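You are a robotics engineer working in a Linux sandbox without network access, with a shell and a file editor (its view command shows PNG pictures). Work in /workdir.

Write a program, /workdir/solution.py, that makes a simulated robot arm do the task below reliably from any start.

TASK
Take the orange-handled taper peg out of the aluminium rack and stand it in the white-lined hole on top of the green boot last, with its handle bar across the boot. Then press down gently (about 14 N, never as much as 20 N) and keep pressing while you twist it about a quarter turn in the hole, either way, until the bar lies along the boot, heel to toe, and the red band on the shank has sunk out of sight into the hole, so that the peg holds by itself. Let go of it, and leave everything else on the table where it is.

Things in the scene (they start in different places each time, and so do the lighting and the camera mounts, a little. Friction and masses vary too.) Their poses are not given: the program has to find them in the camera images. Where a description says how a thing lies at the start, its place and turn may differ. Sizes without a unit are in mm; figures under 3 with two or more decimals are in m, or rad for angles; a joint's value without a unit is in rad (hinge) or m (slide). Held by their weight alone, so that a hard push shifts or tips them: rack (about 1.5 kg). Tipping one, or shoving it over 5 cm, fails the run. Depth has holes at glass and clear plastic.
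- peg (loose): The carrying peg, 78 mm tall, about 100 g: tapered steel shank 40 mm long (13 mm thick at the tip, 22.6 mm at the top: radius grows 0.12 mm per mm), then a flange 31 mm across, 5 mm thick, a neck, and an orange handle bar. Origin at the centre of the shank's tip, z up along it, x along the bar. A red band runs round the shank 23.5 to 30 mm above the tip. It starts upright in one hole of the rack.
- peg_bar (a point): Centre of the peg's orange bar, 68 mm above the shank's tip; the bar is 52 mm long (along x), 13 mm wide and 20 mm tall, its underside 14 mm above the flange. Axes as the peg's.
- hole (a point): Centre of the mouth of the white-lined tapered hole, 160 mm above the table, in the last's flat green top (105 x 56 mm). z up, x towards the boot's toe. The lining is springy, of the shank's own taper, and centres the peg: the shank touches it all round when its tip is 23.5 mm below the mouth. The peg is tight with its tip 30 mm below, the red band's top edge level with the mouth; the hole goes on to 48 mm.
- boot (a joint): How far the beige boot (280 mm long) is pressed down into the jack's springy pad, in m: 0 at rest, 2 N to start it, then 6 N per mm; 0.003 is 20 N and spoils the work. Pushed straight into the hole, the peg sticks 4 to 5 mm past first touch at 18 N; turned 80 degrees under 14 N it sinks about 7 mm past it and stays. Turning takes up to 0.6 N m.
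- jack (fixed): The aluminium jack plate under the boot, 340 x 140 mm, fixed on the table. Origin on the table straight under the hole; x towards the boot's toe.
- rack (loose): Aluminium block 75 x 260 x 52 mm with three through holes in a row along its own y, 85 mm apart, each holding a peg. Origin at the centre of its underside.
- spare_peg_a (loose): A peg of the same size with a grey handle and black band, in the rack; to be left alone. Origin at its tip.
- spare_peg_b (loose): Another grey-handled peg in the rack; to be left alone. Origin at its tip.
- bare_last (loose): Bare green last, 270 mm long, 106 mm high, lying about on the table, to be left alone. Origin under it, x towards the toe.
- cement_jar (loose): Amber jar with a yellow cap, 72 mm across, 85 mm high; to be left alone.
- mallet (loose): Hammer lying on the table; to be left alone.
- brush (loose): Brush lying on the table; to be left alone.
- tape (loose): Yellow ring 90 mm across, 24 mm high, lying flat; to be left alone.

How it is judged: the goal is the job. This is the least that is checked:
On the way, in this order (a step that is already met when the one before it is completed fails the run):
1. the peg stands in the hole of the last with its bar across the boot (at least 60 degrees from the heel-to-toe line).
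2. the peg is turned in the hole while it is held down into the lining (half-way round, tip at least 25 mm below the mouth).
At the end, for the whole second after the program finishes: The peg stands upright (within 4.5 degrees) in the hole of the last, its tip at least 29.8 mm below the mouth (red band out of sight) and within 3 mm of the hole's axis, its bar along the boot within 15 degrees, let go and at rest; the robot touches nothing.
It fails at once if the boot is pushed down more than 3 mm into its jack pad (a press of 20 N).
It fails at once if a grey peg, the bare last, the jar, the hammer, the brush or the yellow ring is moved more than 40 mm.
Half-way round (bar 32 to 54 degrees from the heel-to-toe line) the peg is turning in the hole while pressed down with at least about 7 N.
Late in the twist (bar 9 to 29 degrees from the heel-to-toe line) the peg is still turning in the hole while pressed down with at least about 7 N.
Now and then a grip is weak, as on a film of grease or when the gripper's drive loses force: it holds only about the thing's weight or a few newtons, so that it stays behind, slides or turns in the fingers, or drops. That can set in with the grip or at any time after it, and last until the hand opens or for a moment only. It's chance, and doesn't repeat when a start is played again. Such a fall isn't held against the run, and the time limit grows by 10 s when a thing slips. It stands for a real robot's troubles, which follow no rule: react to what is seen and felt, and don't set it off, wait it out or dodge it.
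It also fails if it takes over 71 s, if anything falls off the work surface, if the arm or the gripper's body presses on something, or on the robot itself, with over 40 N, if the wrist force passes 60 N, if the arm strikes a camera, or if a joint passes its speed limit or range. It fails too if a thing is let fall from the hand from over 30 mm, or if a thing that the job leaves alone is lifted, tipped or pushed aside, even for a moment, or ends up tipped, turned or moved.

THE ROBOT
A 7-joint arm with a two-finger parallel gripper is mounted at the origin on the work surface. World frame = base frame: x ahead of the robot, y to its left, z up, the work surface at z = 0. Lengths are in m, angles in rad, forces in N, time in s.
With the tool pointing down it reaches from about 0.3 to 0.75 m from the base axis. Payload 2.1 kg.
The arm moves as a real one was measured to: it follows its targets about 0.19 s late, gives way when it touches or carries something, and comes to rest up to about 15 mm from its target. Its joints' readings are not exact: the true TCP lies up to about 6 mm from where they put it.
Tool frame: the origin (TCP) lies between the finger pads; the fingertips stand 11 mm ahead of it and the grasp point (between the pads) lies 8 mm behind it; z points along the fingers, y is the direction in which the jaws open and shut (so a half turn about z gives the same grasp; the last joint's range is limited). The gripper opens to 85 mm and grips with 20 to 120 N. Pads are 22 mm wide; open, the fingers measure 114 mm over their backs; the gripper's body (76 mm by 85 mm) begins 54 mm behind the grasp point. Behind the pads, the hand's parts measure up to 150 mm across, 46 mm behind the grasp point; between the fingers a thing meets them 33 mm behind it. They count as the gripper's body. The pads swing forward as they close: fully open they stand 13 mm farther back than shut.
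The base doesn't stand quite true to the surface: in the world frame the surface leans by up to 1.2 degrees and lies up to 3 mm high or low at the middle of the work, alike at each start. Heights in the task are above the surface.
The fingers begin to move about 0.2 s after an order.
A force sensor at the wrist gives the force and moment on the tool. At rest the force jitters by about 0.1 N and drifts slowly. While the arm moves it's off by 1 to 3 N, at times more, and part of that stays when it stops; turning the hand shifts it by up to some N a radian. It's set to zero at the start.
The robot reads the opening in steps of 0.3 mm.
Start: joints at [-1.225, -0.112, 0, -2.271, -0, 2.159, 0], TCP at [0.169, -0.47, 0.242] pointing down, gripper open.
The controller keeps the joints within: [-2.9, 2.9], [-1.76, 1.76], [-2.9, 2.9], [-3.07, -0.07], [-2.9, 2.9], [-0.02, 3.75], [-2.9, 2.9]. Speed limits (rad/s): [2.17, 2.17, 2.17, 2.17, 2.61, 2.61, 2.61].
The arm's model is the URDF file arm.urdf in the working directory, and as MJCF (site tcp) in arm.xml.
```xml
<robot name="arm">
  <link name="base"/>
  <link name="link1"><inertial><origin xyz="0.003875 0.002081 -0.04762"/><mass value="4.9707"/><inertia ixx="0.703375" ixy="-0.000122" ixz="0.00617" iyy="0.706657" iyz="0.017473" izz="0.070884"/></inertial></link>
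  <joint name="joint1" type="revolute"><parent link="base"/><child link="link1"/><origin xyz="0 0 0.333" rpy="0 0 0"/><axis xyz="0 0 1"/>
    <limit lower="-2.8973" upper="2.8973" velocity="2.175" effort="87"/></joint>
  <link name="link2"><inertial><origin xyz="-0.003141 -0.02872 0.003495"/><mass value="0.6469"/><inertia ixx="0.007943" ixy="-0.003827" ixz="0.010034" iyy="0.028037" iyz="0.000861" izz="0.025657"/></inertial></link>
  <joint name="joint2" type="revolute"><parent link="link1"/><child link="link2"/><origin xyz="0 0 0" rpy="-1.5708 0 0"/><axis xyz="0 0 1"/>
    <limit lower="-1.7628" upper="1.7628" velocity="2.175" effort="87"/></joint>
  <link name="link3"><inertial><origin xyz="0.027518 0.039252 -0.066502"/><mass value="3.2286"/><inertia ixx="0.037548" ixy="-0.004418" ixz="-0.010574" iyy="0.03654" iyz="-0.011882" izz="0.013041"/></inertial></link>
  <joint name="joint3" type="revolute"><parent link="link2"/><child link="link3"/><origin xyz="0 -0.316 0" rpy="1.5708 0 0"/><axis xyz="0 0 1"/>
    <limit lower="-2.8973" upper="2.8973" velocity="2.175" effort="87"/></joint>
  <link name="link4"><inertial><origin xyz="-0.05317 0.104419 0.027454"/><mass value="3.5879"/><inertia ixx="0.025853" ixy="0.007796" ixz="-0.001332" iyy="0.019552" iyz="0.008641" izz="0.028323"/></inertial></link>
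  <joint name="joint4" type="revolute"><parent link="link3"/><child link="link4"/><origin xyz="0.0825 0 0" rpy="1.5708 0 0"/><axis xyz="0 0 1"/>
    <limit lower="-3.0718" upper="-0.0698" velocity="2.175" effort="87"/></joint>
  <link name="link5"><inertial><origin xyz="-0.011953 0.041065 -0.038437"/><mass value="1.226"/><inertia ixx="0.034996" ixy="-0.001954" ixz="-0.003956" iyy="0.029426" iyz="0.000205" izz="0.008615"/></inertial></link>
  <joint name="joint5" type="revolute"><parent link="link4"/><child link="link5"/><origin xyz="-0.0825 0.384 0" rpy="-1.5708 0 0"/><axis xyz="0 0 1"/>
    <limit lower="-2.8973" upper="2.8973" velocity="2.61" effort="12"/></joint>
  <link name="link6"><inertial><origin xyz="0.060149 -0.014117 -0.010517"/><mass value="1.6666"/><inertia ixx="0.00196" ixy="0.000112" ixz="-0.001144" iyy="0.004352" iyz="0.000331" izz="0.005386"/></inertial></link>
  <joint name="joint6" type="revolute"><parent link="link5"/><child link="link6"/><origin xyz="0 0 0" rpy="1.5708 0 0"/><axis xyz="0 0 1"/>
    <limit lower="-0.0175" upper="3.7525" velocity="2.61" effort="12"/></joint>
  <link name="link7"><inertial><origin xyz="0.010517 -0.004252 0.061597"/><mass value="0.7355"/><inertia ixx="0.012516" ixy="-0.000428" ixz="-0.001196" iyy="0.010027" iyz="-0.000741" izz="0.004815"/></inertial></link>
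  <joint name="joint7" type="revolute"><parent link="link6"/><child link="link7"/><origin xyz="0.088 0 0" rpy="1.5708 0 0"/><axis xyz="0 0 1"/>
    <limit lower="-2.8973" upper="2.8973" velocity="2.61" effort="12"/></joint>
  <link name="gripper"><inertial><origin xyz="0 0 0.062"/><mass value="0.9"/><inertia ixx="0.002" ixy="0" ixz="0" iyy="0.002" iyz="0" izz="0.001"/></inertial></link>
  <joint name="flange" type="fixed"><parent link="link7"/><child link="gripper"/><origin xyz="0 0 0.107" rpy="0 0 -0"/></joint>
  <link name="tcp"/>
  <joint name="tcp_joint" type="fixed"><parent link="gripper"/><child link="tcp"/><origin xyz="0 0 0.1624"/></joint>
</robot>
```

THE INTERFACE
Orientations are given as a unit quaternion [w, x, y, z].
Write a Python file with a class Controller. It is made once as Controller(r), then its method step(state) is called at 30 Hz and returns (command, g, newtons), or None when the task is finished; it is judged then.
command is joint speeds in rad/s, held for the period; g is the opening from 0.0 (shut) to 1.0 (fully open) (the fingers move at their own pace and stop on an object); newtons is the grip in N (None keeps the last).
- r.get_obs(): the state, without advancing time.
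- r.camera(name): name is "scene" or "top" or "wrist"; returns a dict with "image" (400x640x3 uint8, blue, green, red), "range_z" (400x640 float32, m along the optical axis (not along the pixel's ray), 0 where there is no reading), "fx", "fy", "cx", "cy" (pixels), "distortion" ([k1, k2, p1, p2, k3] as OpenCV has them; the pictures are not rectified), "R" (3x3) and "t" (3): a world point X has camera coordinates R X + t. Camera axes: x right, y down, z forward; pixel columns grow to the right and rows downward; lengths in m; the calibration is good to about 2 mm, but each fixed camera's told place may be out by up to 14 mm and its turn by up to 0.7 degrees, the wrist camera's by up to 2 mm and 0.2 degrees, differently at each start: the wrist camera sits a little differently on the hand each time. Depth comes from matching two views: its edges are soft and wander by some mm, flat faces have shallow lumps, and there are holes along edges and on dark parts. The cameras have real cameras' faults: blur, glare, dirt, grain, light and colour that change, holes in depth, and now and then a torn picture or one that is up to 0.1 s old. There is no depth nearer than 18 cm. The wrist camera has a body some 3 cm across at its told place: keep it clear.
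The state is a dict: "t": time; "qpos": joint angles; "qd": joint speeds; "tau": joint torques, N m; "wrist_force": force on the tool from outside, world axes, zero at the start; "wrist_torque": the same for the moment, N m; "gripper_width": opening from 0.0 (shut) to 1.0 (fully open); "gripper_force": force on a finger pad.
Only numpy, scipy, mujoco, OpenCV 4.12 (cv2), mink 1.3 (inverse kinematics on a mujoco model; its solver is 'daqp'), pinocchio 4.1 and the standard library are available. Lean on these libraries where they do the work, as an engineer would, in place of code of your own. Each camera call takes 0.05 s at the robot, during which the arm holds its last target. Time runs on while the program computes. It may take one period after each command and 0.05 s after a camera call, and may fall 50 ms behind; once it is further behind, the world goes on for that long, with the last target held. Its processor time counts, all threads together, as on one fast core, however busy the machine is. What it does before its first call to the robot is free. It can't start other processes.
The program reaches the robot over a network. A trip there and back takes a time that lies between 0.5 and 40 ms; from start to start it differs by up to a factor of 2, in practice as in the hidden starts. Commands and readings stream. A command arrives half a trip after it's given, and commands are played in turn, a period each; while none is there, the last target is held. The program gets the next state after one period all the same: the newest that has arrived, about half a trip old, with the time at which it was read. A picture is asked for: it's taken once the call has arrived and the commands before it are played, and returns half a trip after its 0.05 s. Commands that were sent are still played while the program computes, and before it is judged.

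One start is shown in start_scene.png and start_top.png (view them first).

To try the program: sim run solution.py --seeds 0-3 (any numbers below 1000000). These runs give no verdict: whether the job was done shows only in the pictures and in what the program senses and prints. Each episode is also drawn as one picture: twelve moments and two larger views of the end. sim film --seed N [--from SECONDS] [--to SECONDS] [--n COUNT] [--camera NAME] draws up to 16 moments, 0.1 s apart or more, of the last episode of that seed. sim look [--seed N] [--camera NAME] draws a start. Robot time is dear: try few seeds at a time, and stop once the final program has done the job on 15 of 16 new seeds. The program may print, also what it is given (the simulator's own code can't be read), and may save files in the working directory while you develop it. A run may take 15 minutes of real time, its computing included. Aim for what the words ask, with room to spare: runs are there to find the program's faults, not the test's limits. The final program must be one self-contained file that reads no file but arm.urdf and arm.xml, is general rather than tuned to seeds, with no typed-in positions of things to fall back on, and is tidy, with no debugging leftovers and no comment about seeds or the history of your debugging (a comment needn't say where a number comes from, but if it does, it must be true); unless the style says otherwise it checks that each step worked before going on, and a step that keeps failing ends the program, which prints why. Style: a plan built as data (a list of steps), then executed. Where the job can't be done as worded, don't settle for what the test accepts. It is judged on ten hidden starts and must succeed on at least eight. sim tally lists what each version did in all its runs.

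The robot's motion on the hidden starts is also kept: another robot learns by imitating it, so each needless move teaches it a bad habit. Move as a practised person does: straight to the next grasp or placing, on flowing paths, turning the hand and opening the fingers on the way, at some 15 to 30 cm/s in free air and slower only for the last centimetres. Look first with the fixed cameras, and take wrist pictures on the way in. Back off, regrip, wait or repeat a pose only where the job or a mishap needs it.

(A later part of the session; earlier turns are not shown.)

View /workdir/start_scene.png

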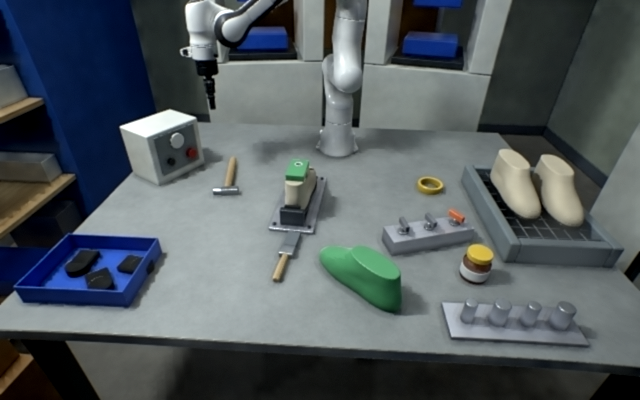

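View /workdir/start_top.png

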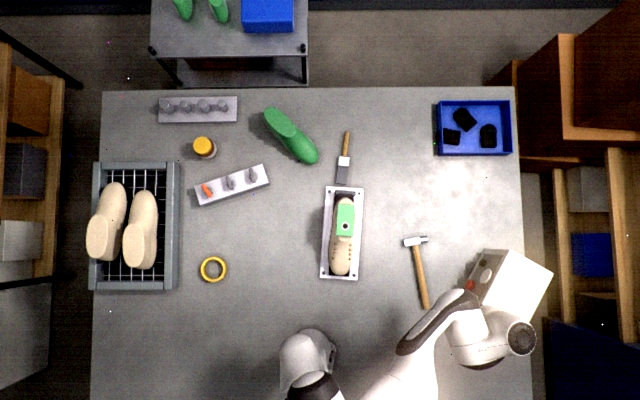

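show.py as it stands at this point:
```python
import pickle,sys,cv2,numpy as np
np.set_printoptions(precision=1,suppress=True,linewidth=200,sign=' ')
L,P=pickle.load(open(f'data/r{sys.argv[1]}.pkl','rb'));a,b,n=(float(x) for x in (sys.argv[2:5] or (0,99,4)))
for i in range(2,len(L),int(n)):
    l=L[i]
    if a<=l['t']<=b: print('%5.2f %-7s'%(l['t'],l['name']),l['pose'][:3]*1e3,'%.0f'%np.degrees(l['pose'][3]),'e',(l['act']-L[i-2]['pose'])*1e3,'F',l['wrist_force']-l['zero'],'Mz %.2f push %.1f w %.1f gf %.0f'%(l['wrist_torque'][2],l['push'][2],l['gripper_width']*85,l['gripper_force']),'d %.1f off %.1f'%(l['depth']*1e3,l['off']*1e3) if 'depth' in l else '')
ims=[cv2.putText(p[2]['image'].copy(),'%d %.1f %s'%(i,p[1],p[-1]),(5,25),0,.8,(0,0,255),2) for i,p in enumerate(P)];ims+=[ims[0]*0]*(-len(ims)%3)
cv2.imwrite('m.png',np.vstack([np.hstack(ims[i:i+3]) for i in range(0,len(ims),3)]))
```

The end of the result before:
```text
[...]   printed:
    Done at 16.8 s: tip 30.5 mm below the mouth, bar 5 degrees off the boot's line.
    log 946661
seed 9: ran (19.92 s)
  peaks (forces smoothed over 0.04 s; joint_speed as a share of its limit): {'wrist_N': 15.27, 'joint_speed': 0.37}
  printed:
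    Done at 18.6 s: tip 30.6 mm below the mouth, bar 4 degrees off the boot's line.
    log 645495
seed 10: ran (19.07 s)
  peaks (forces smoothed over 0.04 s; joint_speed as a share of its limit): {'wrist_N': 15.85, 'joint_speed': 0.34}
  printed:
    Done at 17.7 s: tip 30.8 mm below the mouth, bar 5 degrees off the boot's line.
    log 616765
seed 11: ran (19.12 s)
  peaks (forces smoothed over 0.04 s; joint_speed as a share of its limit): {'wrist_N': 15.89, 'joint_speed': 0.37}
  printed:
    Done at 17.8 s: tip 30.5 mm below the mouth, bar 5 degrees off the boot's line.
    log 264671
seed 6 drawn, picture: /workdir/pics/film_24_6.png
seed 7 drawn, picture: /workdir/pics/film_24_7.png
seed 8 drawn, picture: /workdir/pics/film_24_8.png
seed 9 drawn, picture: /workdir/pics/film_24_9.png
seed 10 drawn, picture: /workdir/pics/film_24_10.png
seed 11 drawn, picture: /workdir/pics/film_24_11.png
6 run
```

```bash
cd /workdir; sed -n '/seed 7: /,/log/p' o.txt; python show.py 455891 4.8 21.5 6 | cut -c1-175; python - <<'E'
import pickle,cv2,numpy as np
L,P=pickle.load(open('data/r455891.pkl','rb'))
ims=[cv2.putText(p[2]['image'][130:400,235:435].copy(),'%.1f %s'%(p[1],p[-1]),(5,15),0,.5,(0,0,255),1) for p in P[1:]];ims+=[ims[0]*0]*(-len(ims)%8)
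cv2.imwrite('m.png',np.vstack([np.hstack(ims[i:i+8]) for i in range(0,len(ims),8)]))
E
```

View /workdir/m.png

```text
seed 7: ran (30.19 s)
  peaks (forces smoothed over 0.04 s; joint_speed as a share of its limit): {'wrist_N': 14.75, 'joint_speed': 0.33}
  printed:
    peg [487.8 121.4  21. ]
    peg [487.9 121.9  21. ]
    held [ 0.4  0.3 58.2] 0.59
    held [ 6.8  0.3 66.3] 0.66
    5.8 s, lift: the peg slips in the fingers
    held [-5.8  1.8 67.9] 1.13
    peg [487.2 121.1  21. ]
    peg [487.8 121.6  21. ]
    held [ 0.3  0.4 58.2] 0.58
    held [ 7.   0.4 66.4] 0.67
    11.3 s, lift: the peg slips in the fingers
    held [-17.2   1.8  55.3] 0.8
    peg [487.6 120.8  20.9]
    peg [487.7 121.3  21. ]
    held [ 0.6  0.8 58.2] 0.4
    held [ 2.   0.9 59.8] 0.44
    hole [ 469.4 -286.5  165.5]
    held [ 0.5 -0.4 61. ] 0.35
    19.6 s, align: the peg has slid in the fingers
    hole [ 469.5 -286.3  165.4]
    held [ 0.5 -0.4 61. ] 0.35
    hole [ 470.  -285.8  165.5]
    held [ 0.6 -0.4 61.1] 0.35
    held [ 0.3 -0.3 61. ] 0.35
    Done at 28.8 s: tip 30.3 mm below the mouth, bar 5 degrees off the boot's line.
    log 455891
 4.87 grip    [ 487.4  121.8   78. ] -20 e [-0.   0.3  0.9  0.6  1.6  0.6] F [-1.4  1.   0.2] Mz 0.03 push 0.0 w 44.9 gf 0 
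 5.07 grip    [ 487.4  121.8   78. ] -20 e [-0.   0.3  0.9  0.6  1.6  0.6] F [-1.4  0.9 -0. ] Mz 0.02 push 0.0 w 26.8 gf 0 
 5.33 lift    [ 487.4  121.8   78.1] -20 e [ 0.1  0.3  1.1  0.5  1.6  0.2] F [-1.6  0.9  0.6] Mz 0.02 push 0.0 w 11.8 gf 79 d 148.2 off 402.7
 5.53 lift    [ 487.4  121.8   83.8] -20 e [ 0.1  0.3 -1.4  0.4  1.7  0.1] F [-1.3  1.  -0.4] Mz 0.02 push 0.0 w 11.8 gf 79 d 148.1 off 402.8
 5.72 lift    [ 487.4  121.8  105.6] -20 e [  0.2   0.3 -10.8   0.6   1.6  -1.1] F [-2.1  1.2 -2.4] Mz 0.01 push 0.0 w 11.8 gf 79 d 141.9 off 402.8
 5.97 put_back [ 487.4  121.8  134.6] -20 e [ 0.9  0.5 -4.1  0.8  1.6 -1.7] F [-2.  -0.  -0.1] Mz 0.02 push 0.0 w 11.8 gf 79 d 111.7 off 401.4
 6.22 put_back [ 487.4  121.8  138.1] -20 e [ 0.2  0.3  1.3  0.8  1.5 -1.2] F [-1.8  1.3 -0.4] Mz 0.02 push 0.0 w 11.8 gf 79 d 95.8 off 401.3
 6.42 put_back [ 487.4  121.8  134.5] -20 e [-1.5 -0.1 -1.5  0.8 -0.6  7.4] F [-1.4  1.1 -0.7] Mz 0.02 push 0.0 w 11.8 gf 79 d 100.3 off 400.6
 6.62 put_back [ 487.4  121.8  122.4] -20 e [-0.6  0.1  2.3  0.7  0.5  2.9] F [-0.5  0.1  0.7] Mz 0.01 push 0.0 w 11.8 gf 79 d 105.6 off 400.9
 6.83 put_back [ 487.4  121.8  105.3] -20 e [-0.9  0.   2.8  0.6  1.1  0.3] F [-1.5 -0.  -1.1] Mz 0.03 push 0.0 w 11.8 gf 79 d 121.4 off 400.6
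 7.03 put_back [ 487.4  121.8   92. ] -20 e [-0.7 -0.   0.7  0.5  0.8  0.9] F [-1.5  1.4 -0.6] Mz 0.03 push 0.0 w 11.8 gf 79 d 139.0 off 400.4
 7.22 put_back [ 487.4  121.8   87.3] -20 e [-0.1  0.1 -1.4  0.4  0.8  1. ] F [-1.5  0.9 -0.6] Mz 0.02 push 0.0 w 11.8 gf 79 d 148.7 off 400.5
 7.42 put_back [ 487.4  121.8   87.1] -20 e [-0.2  0.  -1.4  0.3  0.5  1.5] F [-1.4  1.  -0.7] Mz 0.01 push 0.0 w 11.8 gf 79 d 149.5 off 400.4
 7.62 put_back [ 487.4  121.8   87.1] -20 e [-0.1  0.  -1.3  0.4  0.5  1.3] F [-1.2  1.3 -0.2] Mz 0.02 push 0.0 w 20.0 gf 0 d 149.4 off 400.4
 7.83 reach   [ 487.4  121.8   87.2] -20 e [ 0.5  0.2 -0.   0.3  1.1 -1.2] F [-1.1  1.1 -0.2] Mz 0.01 push 0.0 w 44.9 gf 0 d 148.1 off 400.6
 8.03 reach   [ 487.3  121.8   89.2] -20 e [ 0.8  0.2 -0.4  0.3  1.3 -2.3] F [-1.3  0.8  0.1] Mz 0.02 push 0.0 w 44.9 gf 0 d 147.6 off 400.7
 8.22 reach   [ 487.1  121.7   95.5] -20 e [ 1.5  0.4 -2.   0.3  1.8 -4.6] F [-0.7  1.1 -0.4] Mz 0.02 push 0.0 w 44.9 gf 0 d 144.3 off 400.9
 8.43 reach   [ 487.   121.7  106.3] -20 e [ 0.6  0.2 -2.5  0.3  1.5 -3.3] F [-1.7  1.7 -0.5] Mz 0.03 push 0.0 w 44.9 gf 0 d 135.4 off 400.7
 8.68 descend [ 487.   121.7  118.8] -20 e [ 0.1  0.   1.1  0.1  1.4 -3.1] F [-1.3  1.   0.1] Mz 0.03 push 0.0 w 44.9 gf 0 d 119.4 off 400.6
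 8.88 descend [ 486.8  121.6  129.6] -19 e [ 0.1 -0.1 -0.7 -6.6  0.7 -2.6] F [-0.7  0.4  0.2] Mz 0.01 push 0.0 w 44.9 gf 0 d 109.5 off 400.6
 9.07 descend [ 486.6  121.6  134.2] -18 e [  0.2  -0.1  -0.5 -11.7  -0.4  -1.3] F [-1.2  1.4  0.3] Mz 0.03 push 0.0 w 44.9 gf 0 d 102.0 off 400.5
 9.32 descend [ 486.6  121.5  128.2] -18 e [-0.2 -0.2  2.4 -4.5 -0.8  0.4] F [-0.9  0.9  0.1] Mz 0.02 push 0.0 w 44.9 gf 0 d 101.4 off 400.4
 9.53 descend [ 486.7  121.2  113.7] -18 e [-0.6 -0.   6.3 -4.7 -0.7  2.9] F [-1.5  1.1  0.8] Mz 0.01 push 0.0 w 44.9 gf 0 d 109.9 off 400.2
 9.78 descend [ 486.8  121.1   96.9] -18 e [-1.2  0.1  0.  -2.8 -0.   1.7] F [-1.4  0.9 -0.9] Mz 0.01 push 0.0 w 44.9 gf 0 d 132.9 off 399.9
 9.97 descend [ 487.1  121.3   84.2] -19 e [-1.1 -0.1  1.1  4.3 -0.9  2.9] F [-1.   0.8 -0.4] Mz 0.01 push 0.0 w 44.9 gf 0 d 146.5 off 399.7
10.18 descend [ 487.3  121.5   78.6] -19 e [-0.4 -0.4  1.7  6.1 -1.3  0.6] F [-1.4  0.8 -0.5] Mz 0.02 push 0.0 w 44.9 gf 0 d 153.8 off 399.5
10.38 grip    [ 487.3  121.5   78. ] -19 e [-0.2 -0.4  1.   1.4 -1.2  0.2] F [-1.5  0.8 -0.1] Mz 0.02 push 0.0 w 44.9 gf 0 d 156.2 off 399.5
10.57 grip    [ 487.3  121.5   78. ] -19 e [-0.2 -0.4  1.   1.4 -1.2  0.3] F [-1.4  0.9 -0.1] Mz 0.01 push 0.0 w 31.8 gf 0 d 156.2 off 399.5
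10.78 lift    [ 487.3  121.5   78. ] -19 e [ 0.  -0.3  1.1  1.4 -1.1 -0.3] F [-2.6  0.4  1.9] Mz 0.01 push 0.0 w 11.8 gf 78 d 148.1 off 401.5
11.03 lift    [ 487.3  121.5   81.9] -19 e [ 0.  -0.4 -0.4  1.4 -1.1 -0.3] F [-1.3  0.9  0.4] Mz 0.01 push 0.0 w 11.8 gf 78 d 148.1 off 401.5
11.22 lift    [ 487.3  121.5  100.6] -19 e [ 0.4 -0.3 -9.3  1.4 -0.6 -2.2] F [-2.4  0.7 -2. ] Mz 0.01 push 0.0 w 11.8 gf 78 d 144.2 off 401.7
11.47 put_back [ 487.3  121.5  131.6] -19 e [ 1.4 -0.1 -4.8  1.3 -1.1 -0.9] F [-1.5  1.1 -0.6] Mz 0.02 push 0.0 w 11.8 gf 78 d 117.5 off 400.2
11.68 put_back [ 487.3  121.5  138.1] -19 e [ 1.2 -0.1  2.3  1.2 -0.5 -3.7] F [-1.7  0.6  0.7] Mz 0.02 push 0.0 w 11.8 gf 78 d 95.0 off 400.4
11.93 put_back [ 487.3  121.5  135.6] -19 e [-1.4 -0.8 -1.7  1.2 -3.   6.5] F [-1.1  1.1 -0.9] Mz 0.01 push 0.0 w 11.8 gf 78 d 99.9 off 399.4
12.13 put_back [ 487.3  121.5  124.9] -19 e [-0.4 -0.5  2.1  1.2 -2.   2.6] F [-1.2  1.5  0.1] Mz 0.02 push 0.0 w 11.8 gf 78 d 103.8 off 399.7
12.33 put_back [ 487.3  121.5  108.1] -19 e [-0.4 -0.5  3.1  1.3 -1.2 -0.4] F [-1.2  1.5 -0.6] Mz 0.02 push 0.0 w 11.8 gf 78 d 118.3 off 399.7
12.53 put_back [ 487.3  121.5   93.6] -19 e [-0.6 -0.5  1.   1.4 -1.3  0.2] F [-1.6  0.5 -1.2] Mz 0.03 push 0.0 w 11.8 gf 78 d 136.7 off 399.4
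12.73 put_back [ 487.3  121.5   87.6] -19 e [ 0.1 -0.3 -1.3  1.4 -1.3  0.4] F [-1.4  0.9 -1.4] Mz 0.02 push 0.0 w 11.8 gf 78 d 148.0 off 399.5
12.93 put_back [ 487.3  121.5   87.1] -19 e [ 0.  -0.4 -1.4  1.4 -1.4  1. ] F [-1.7  1.  -0.9] Mz 0.04 push 0.0 w 11.8 gf 78 d 149.6 off 399.5
13.13 put_back [ 487.3  121.5   87.1] -19 e [ 0.  -0.3 -1.4  1.4 -1.4  1. ] F [-1.5  1.   0. ] Mz 0.02 push 0.0 w 15.2 gf 0 d 149.6 off 399.5
13.33 reach   [ 487.3  121.5   87.1] -19 e [ 0.6 -0.2 -0.2  1.4 -0.9 -1.3] F [-1.   0.4  0. ] Mz 0.03 push 0.0 w 44.1 gf 0 d 148.4 off 399.7
13.53 reach   [ 487.2  121.4   88.6] -19 e [ 1.  -0.1 -0.1  1.4 -0.5 -2.7] F [-1.3  0.7 -0.1] Mz 0.01 push 0.0 w 44.9 gf 0 d 147.7 off 399.8
13.73 reach   [ 487.   121.4   94.1] -19 e [ 1.7  0.  -1.7  1.4  0.1 -5.1] F [-1.4  0.5 -0.9] Mz 0.00 push 0.0 w 44.9 gf 0 d 145.3 off 400.1
13.93 reach   [ 486.9  121.4  104.3] -19 e [ 0.9 -0.2 -2.5  1.4 -0.3 -3.7] F [-1.4  1.2 -1.2] Mz 0.01 push 0.0 w 44.9 gf 0 d 137.4 off 399.8
14.18 descend [ 486.9  121.4  116.8] -19 e [-0.1 -0.4  1.1  1.3 -0.6 -2.9] F [-1.7  0.8  0.7] Mz 0.01 push 0.0 w 44.9 gf 0 d 121.7 off 399.6
14.38 descend [ 486.8  121.3  128. ] -18 e [ 0.1 -0.4 -0.5 -7.3 -0.6 -3.2] F [-1.   1.3 -0.5] Mz 0.02 push 0.0 w 44.9 gf 0 d 111.2 off 399.8
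14.58 descend [ 486.6  121.2  134.1] -17 e [  0.2  -0.3  -0.8 -13.4  -1.   -1.5] F [-0.5  1.  -0.2] Mz 0.01 push 0.0 w 44.9 gf 0 d 103.1 off 399.9
14.83 descend [ 486.6  121.2  130. ] -17 e [ 0.1 -0.3  1.6 -3.  -1.3 -0.5] F [-1.2  1.1 -0.1] Mz 0.02 push 0.0 w 44.9 gf 0 d 101.2 off 400.0
15.03 descend [ 487.   120.9  116.4] -17 e [-0.7 -0.3  6.   2.2 -1.9  3.2] F [-1.7  1.   0.9] Mz 0.01 push 0.0 w 44.9 gf 0 d 107.8 off 399.7
15.23 descend [ 487.2  120.7   99.5] -17 e [-1.   0.1  5.2  4.8 -0.9  1.4] F [-0.3  0.5 -0.1] Mz 0.02 push 0.0 w 44.9 gf 0 d 125.0 off 399.6
15.48 descend [ 487.2  120.9   85.8] -17 e [-1.1 -0.   0.7  3.2 -1.4  3.2] F [-1.6  1.6 -0.6] Mz 0.03 push 0.0 w 44.9 gf 0 d 144.9 off 399.3
15.68 descend [ 487.2  121.2   79.1] -18 e [-0.2 -0.1  1.8  3.5 -1.3  0.9] F [-1.3  1.  -0.6] Mz 0.03 push 0.0 w 44.9 gf 0 d 153.1 off 399.6
15.88 grip    [ 487.2  121.2   78. ] -18 e [ 0.2 -0.1  1.2  2.  -1.2  0.1] F [-1.5  1.2 -0.1] Mz 0.03 push 0.0 w 44.9 gf 0 d 156.2 off 399.7
16.08 grip    [ 487.2  121.2   78. ] -18 e [ 0.2 -0.1  1.1  2.  -1.2  0.2] F [-1.6  1.  -0. ] Mz 0.03 push 0.0 w 36.8 gf 0 d 156.3 off 399.6
16.28 grip    [ 487.2  121.2   78. ] -18 e [ 0.3 -0.1  1.3  2.1 -1.1 -0.4] F [-1.   1.3 -0.1] Mz -0.01 push 0.0 w 11.8 gf 78 d 156.1 off 399.7
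16.53 lift    [ 487.2  121.2   80.5] -18 e [ 0.3 -0.1  0.5  2.  -1.1 -0.2] F [-1.3  0.9  1. ] Mz 0.02 push 0.0 w 11.8 gf 78 d 148.0 off 401.1
16.73 lift    [ 487.2  121.2   96.1] -18 e [ 0.8  0.  -7.5  2.  -0.5 -2.7] F [-0.5  1.1 -2. ] Mz 0.02 push 0.0 w 11.8 gf 78 d 145.8 off 401.3
16.98 carry   [ 487.2  121.2  130.5] -18 e [ 0.1 -0.2 -5.9  2.  -1.5  1. ] F [-1.5  1.1 -1.7] Mz 0.01 push 0.0 w 11.8 gf 78 d 115.9 off 401.3
17.18 carry   [ 487.1  117.2  178. ] -19 e [  0.5   1.5 -11.8   8.3  -1.2  -1.3] F [-0.3  0.5  0.6] Mz 0.02 push 0.0 w 11.8 gf 78 d 77.6 off 401.7
17.38 carry   [ 486.7  100.1  225.5] -23 e [  0.8   6.7 -13.3  23.   -2.4   1.6] F [-1.9  0.9  0.4] Mz 0.03 push 0.0 w 11.8 gf 78 d 29.8 off 395.3
17.58 carry   [ 485.9   67.5  259.8] -32 e [ 1.7  9.3 -8.6 37.2 -3.2  1.1] F [-1.2  0.7 -0.6] Mz 0.03 push 0.0 w 11.8 gf 78 d -15.0 off 370.6
17.78 carry   [ 484.8   26.1  275.5] -43 e [ 1.5  9.2 -4.2 41.6 -4.1  0.7] F [ 0.9  2.5 -1.5] Mz 0.03 push 0.0 w 11.8 gf 78 d -41.6 off 331.1
17.98 carry   [483.7 -16.2 278. ] -55 e [ 1.2  8.5 -2.6 37.7 -4.3  1.7] F [ 1.  -0.9  0.9] Mz 0.00 push 0.0 w 11.8 gf 78 d -49.3 off 288.3
18.18 carry   [482.7 -58.5 278. ] -66 e [ 0.9  9.  -2.6 37.  -4.1  1.7] F [ 0.6  1.1 -2. ] Mz 0.00 push 0.0 w 11.8 gf 78 d -49.8 off 246.5
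18.38 carry   [ 481.6 -100.8  278. ] -78 e [-1.7  9.4 -2.1 36.9 -4.1 -0. ] F [ 0.3  1.7 -1. ] Mz -0.01 push 0.0 w 11.8 gf 78 d -50.8 off 204.8
18.58 carry   [ 480.5 -143.1  278. ] -89 e [-1.4  9.7 -1.9 37.  -4.3 -0.9] F [ 0.1 -0.1 -1.5] Mz -0.02 push 0.0 w 11.8 gf 78 d -51.4 off 162.9
18.78 carry   [ 479.4 -185.3  278. ] -101 e [-0.8  9.7 -2.6 37.1 -3.8  0.7] F [ 0.5 -0.7 -0.8] Mz -0.00 push 0.0 w 11.8 gf 78 d -51.2 off 120.9
18.98 carry   [ 478.4 -226.9  278. ] -112 e [-0.8  9.7 -2.6 36.7 -3.4  1.5] F [ 0.3 -0.7 -0.9] Mz -0.02 push 0.0 w 11.8 gf 78 d -51.6 off 78.8
19.18 carry   [ 477.5 -260.4  278. ] -121 e [-1.   7.1 -2.3 25.1 -3.2  1.9] F [ 1.9 -3.2 -2.1] Mz -0.00 push 0.0 w 11.8 gf 78 d -52.3 off 39.2
19.38 align   [ 477.  -278.6  277.7] -126 e [-1.2  3.  -2.1  6.6 -2.6  2.6] F [ 0.1 -3.6 -2.1] Mz -0.00 push 0.0 w 11.8 gf 78 d -52.8 off 11.8
19.58 align   [ 477.  -283.2  273.8] -127 e [-1.   0.4 -0.7 -4.9 -1.8  3.2] F [ 0.5 -2.5 -0.5] Mz -0.01 push 0.0 w 11.8 gf 78 d -52.1 off 1.5
19.83 align   [ 475.8 -283.6  264.6] -127 e [-0.7  0.9  1.6 -4.5  3.4  8.3] F [ 0.  -1.1 -0.8] Mz 0.01 push 0.0 w 11.8 gf 78 d -43.3 off 7.2
20.08 align   [ 471.7 -284.8  253.6] -126 e [ 0.8  2.5 -0.2 -4.9  9.3 -1.9] F [-0.2 -1.4 -0.4] Mz 0.01 push 0.0 w 11.8 gf 78 d -30.8 off 6.0
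20.28 align   [ 470.  -285.2  243.8] -126 e [ 0.   3.   1.2 -5.4 10.7 -3.4] F [-0.1 -1.4 -0.4] Mz 0.01 push 0.0 w 11.8 gf 78 d -21.5 off 3.5
20.54 insert  [ 470.2 -285.   239. ] -126 e [ 0.5  1.8 -0.  -3.7  7.2 -3.2] F [-0.5 -1.8 -1. ] Mz -0.02 push 0.0 w 11.8 gf 78 d -13.5 off 1.7
20.74 insert  [ 470.5 -284.6  238.4] -126 e [ 0.1  0.8  0.  -2.2  5.7 -1.7] F [ 0.  -0.1  0.5] Mz -0.01 push 0.0 w 11.8 gf 78 d -12.0 off 1.2
20.94 insert  [ 470.5 -284.6  237.2] -126 e [-0.1  0.4  0.5 -0.6  3.7 -0.4] F [ 0.1 -0.   0. ] Mz -0.01 push 0.0 w 11.8 gf 78 d -12.0 off 0.7
21.14 insert  [ 470.5 -284.6  232.4] -126 e [ 0.1  0.1  3.   0.4  1.8 -1.1] F [ 0.4  0.1  0.4] Mz 0.00 push 0.0 w 11.8 gf 78 d -10.9 off 0.3
21.34 insert  [ 470.4 -284.7  225.9] -126 e [ 0.5  0.1  2.   0.8  1.2 -2. ] F [ 0.1  0.7  0.2] Mz -0.00 push 0.0 w 11.8 gf 78 d -3.6 off 0.6
```

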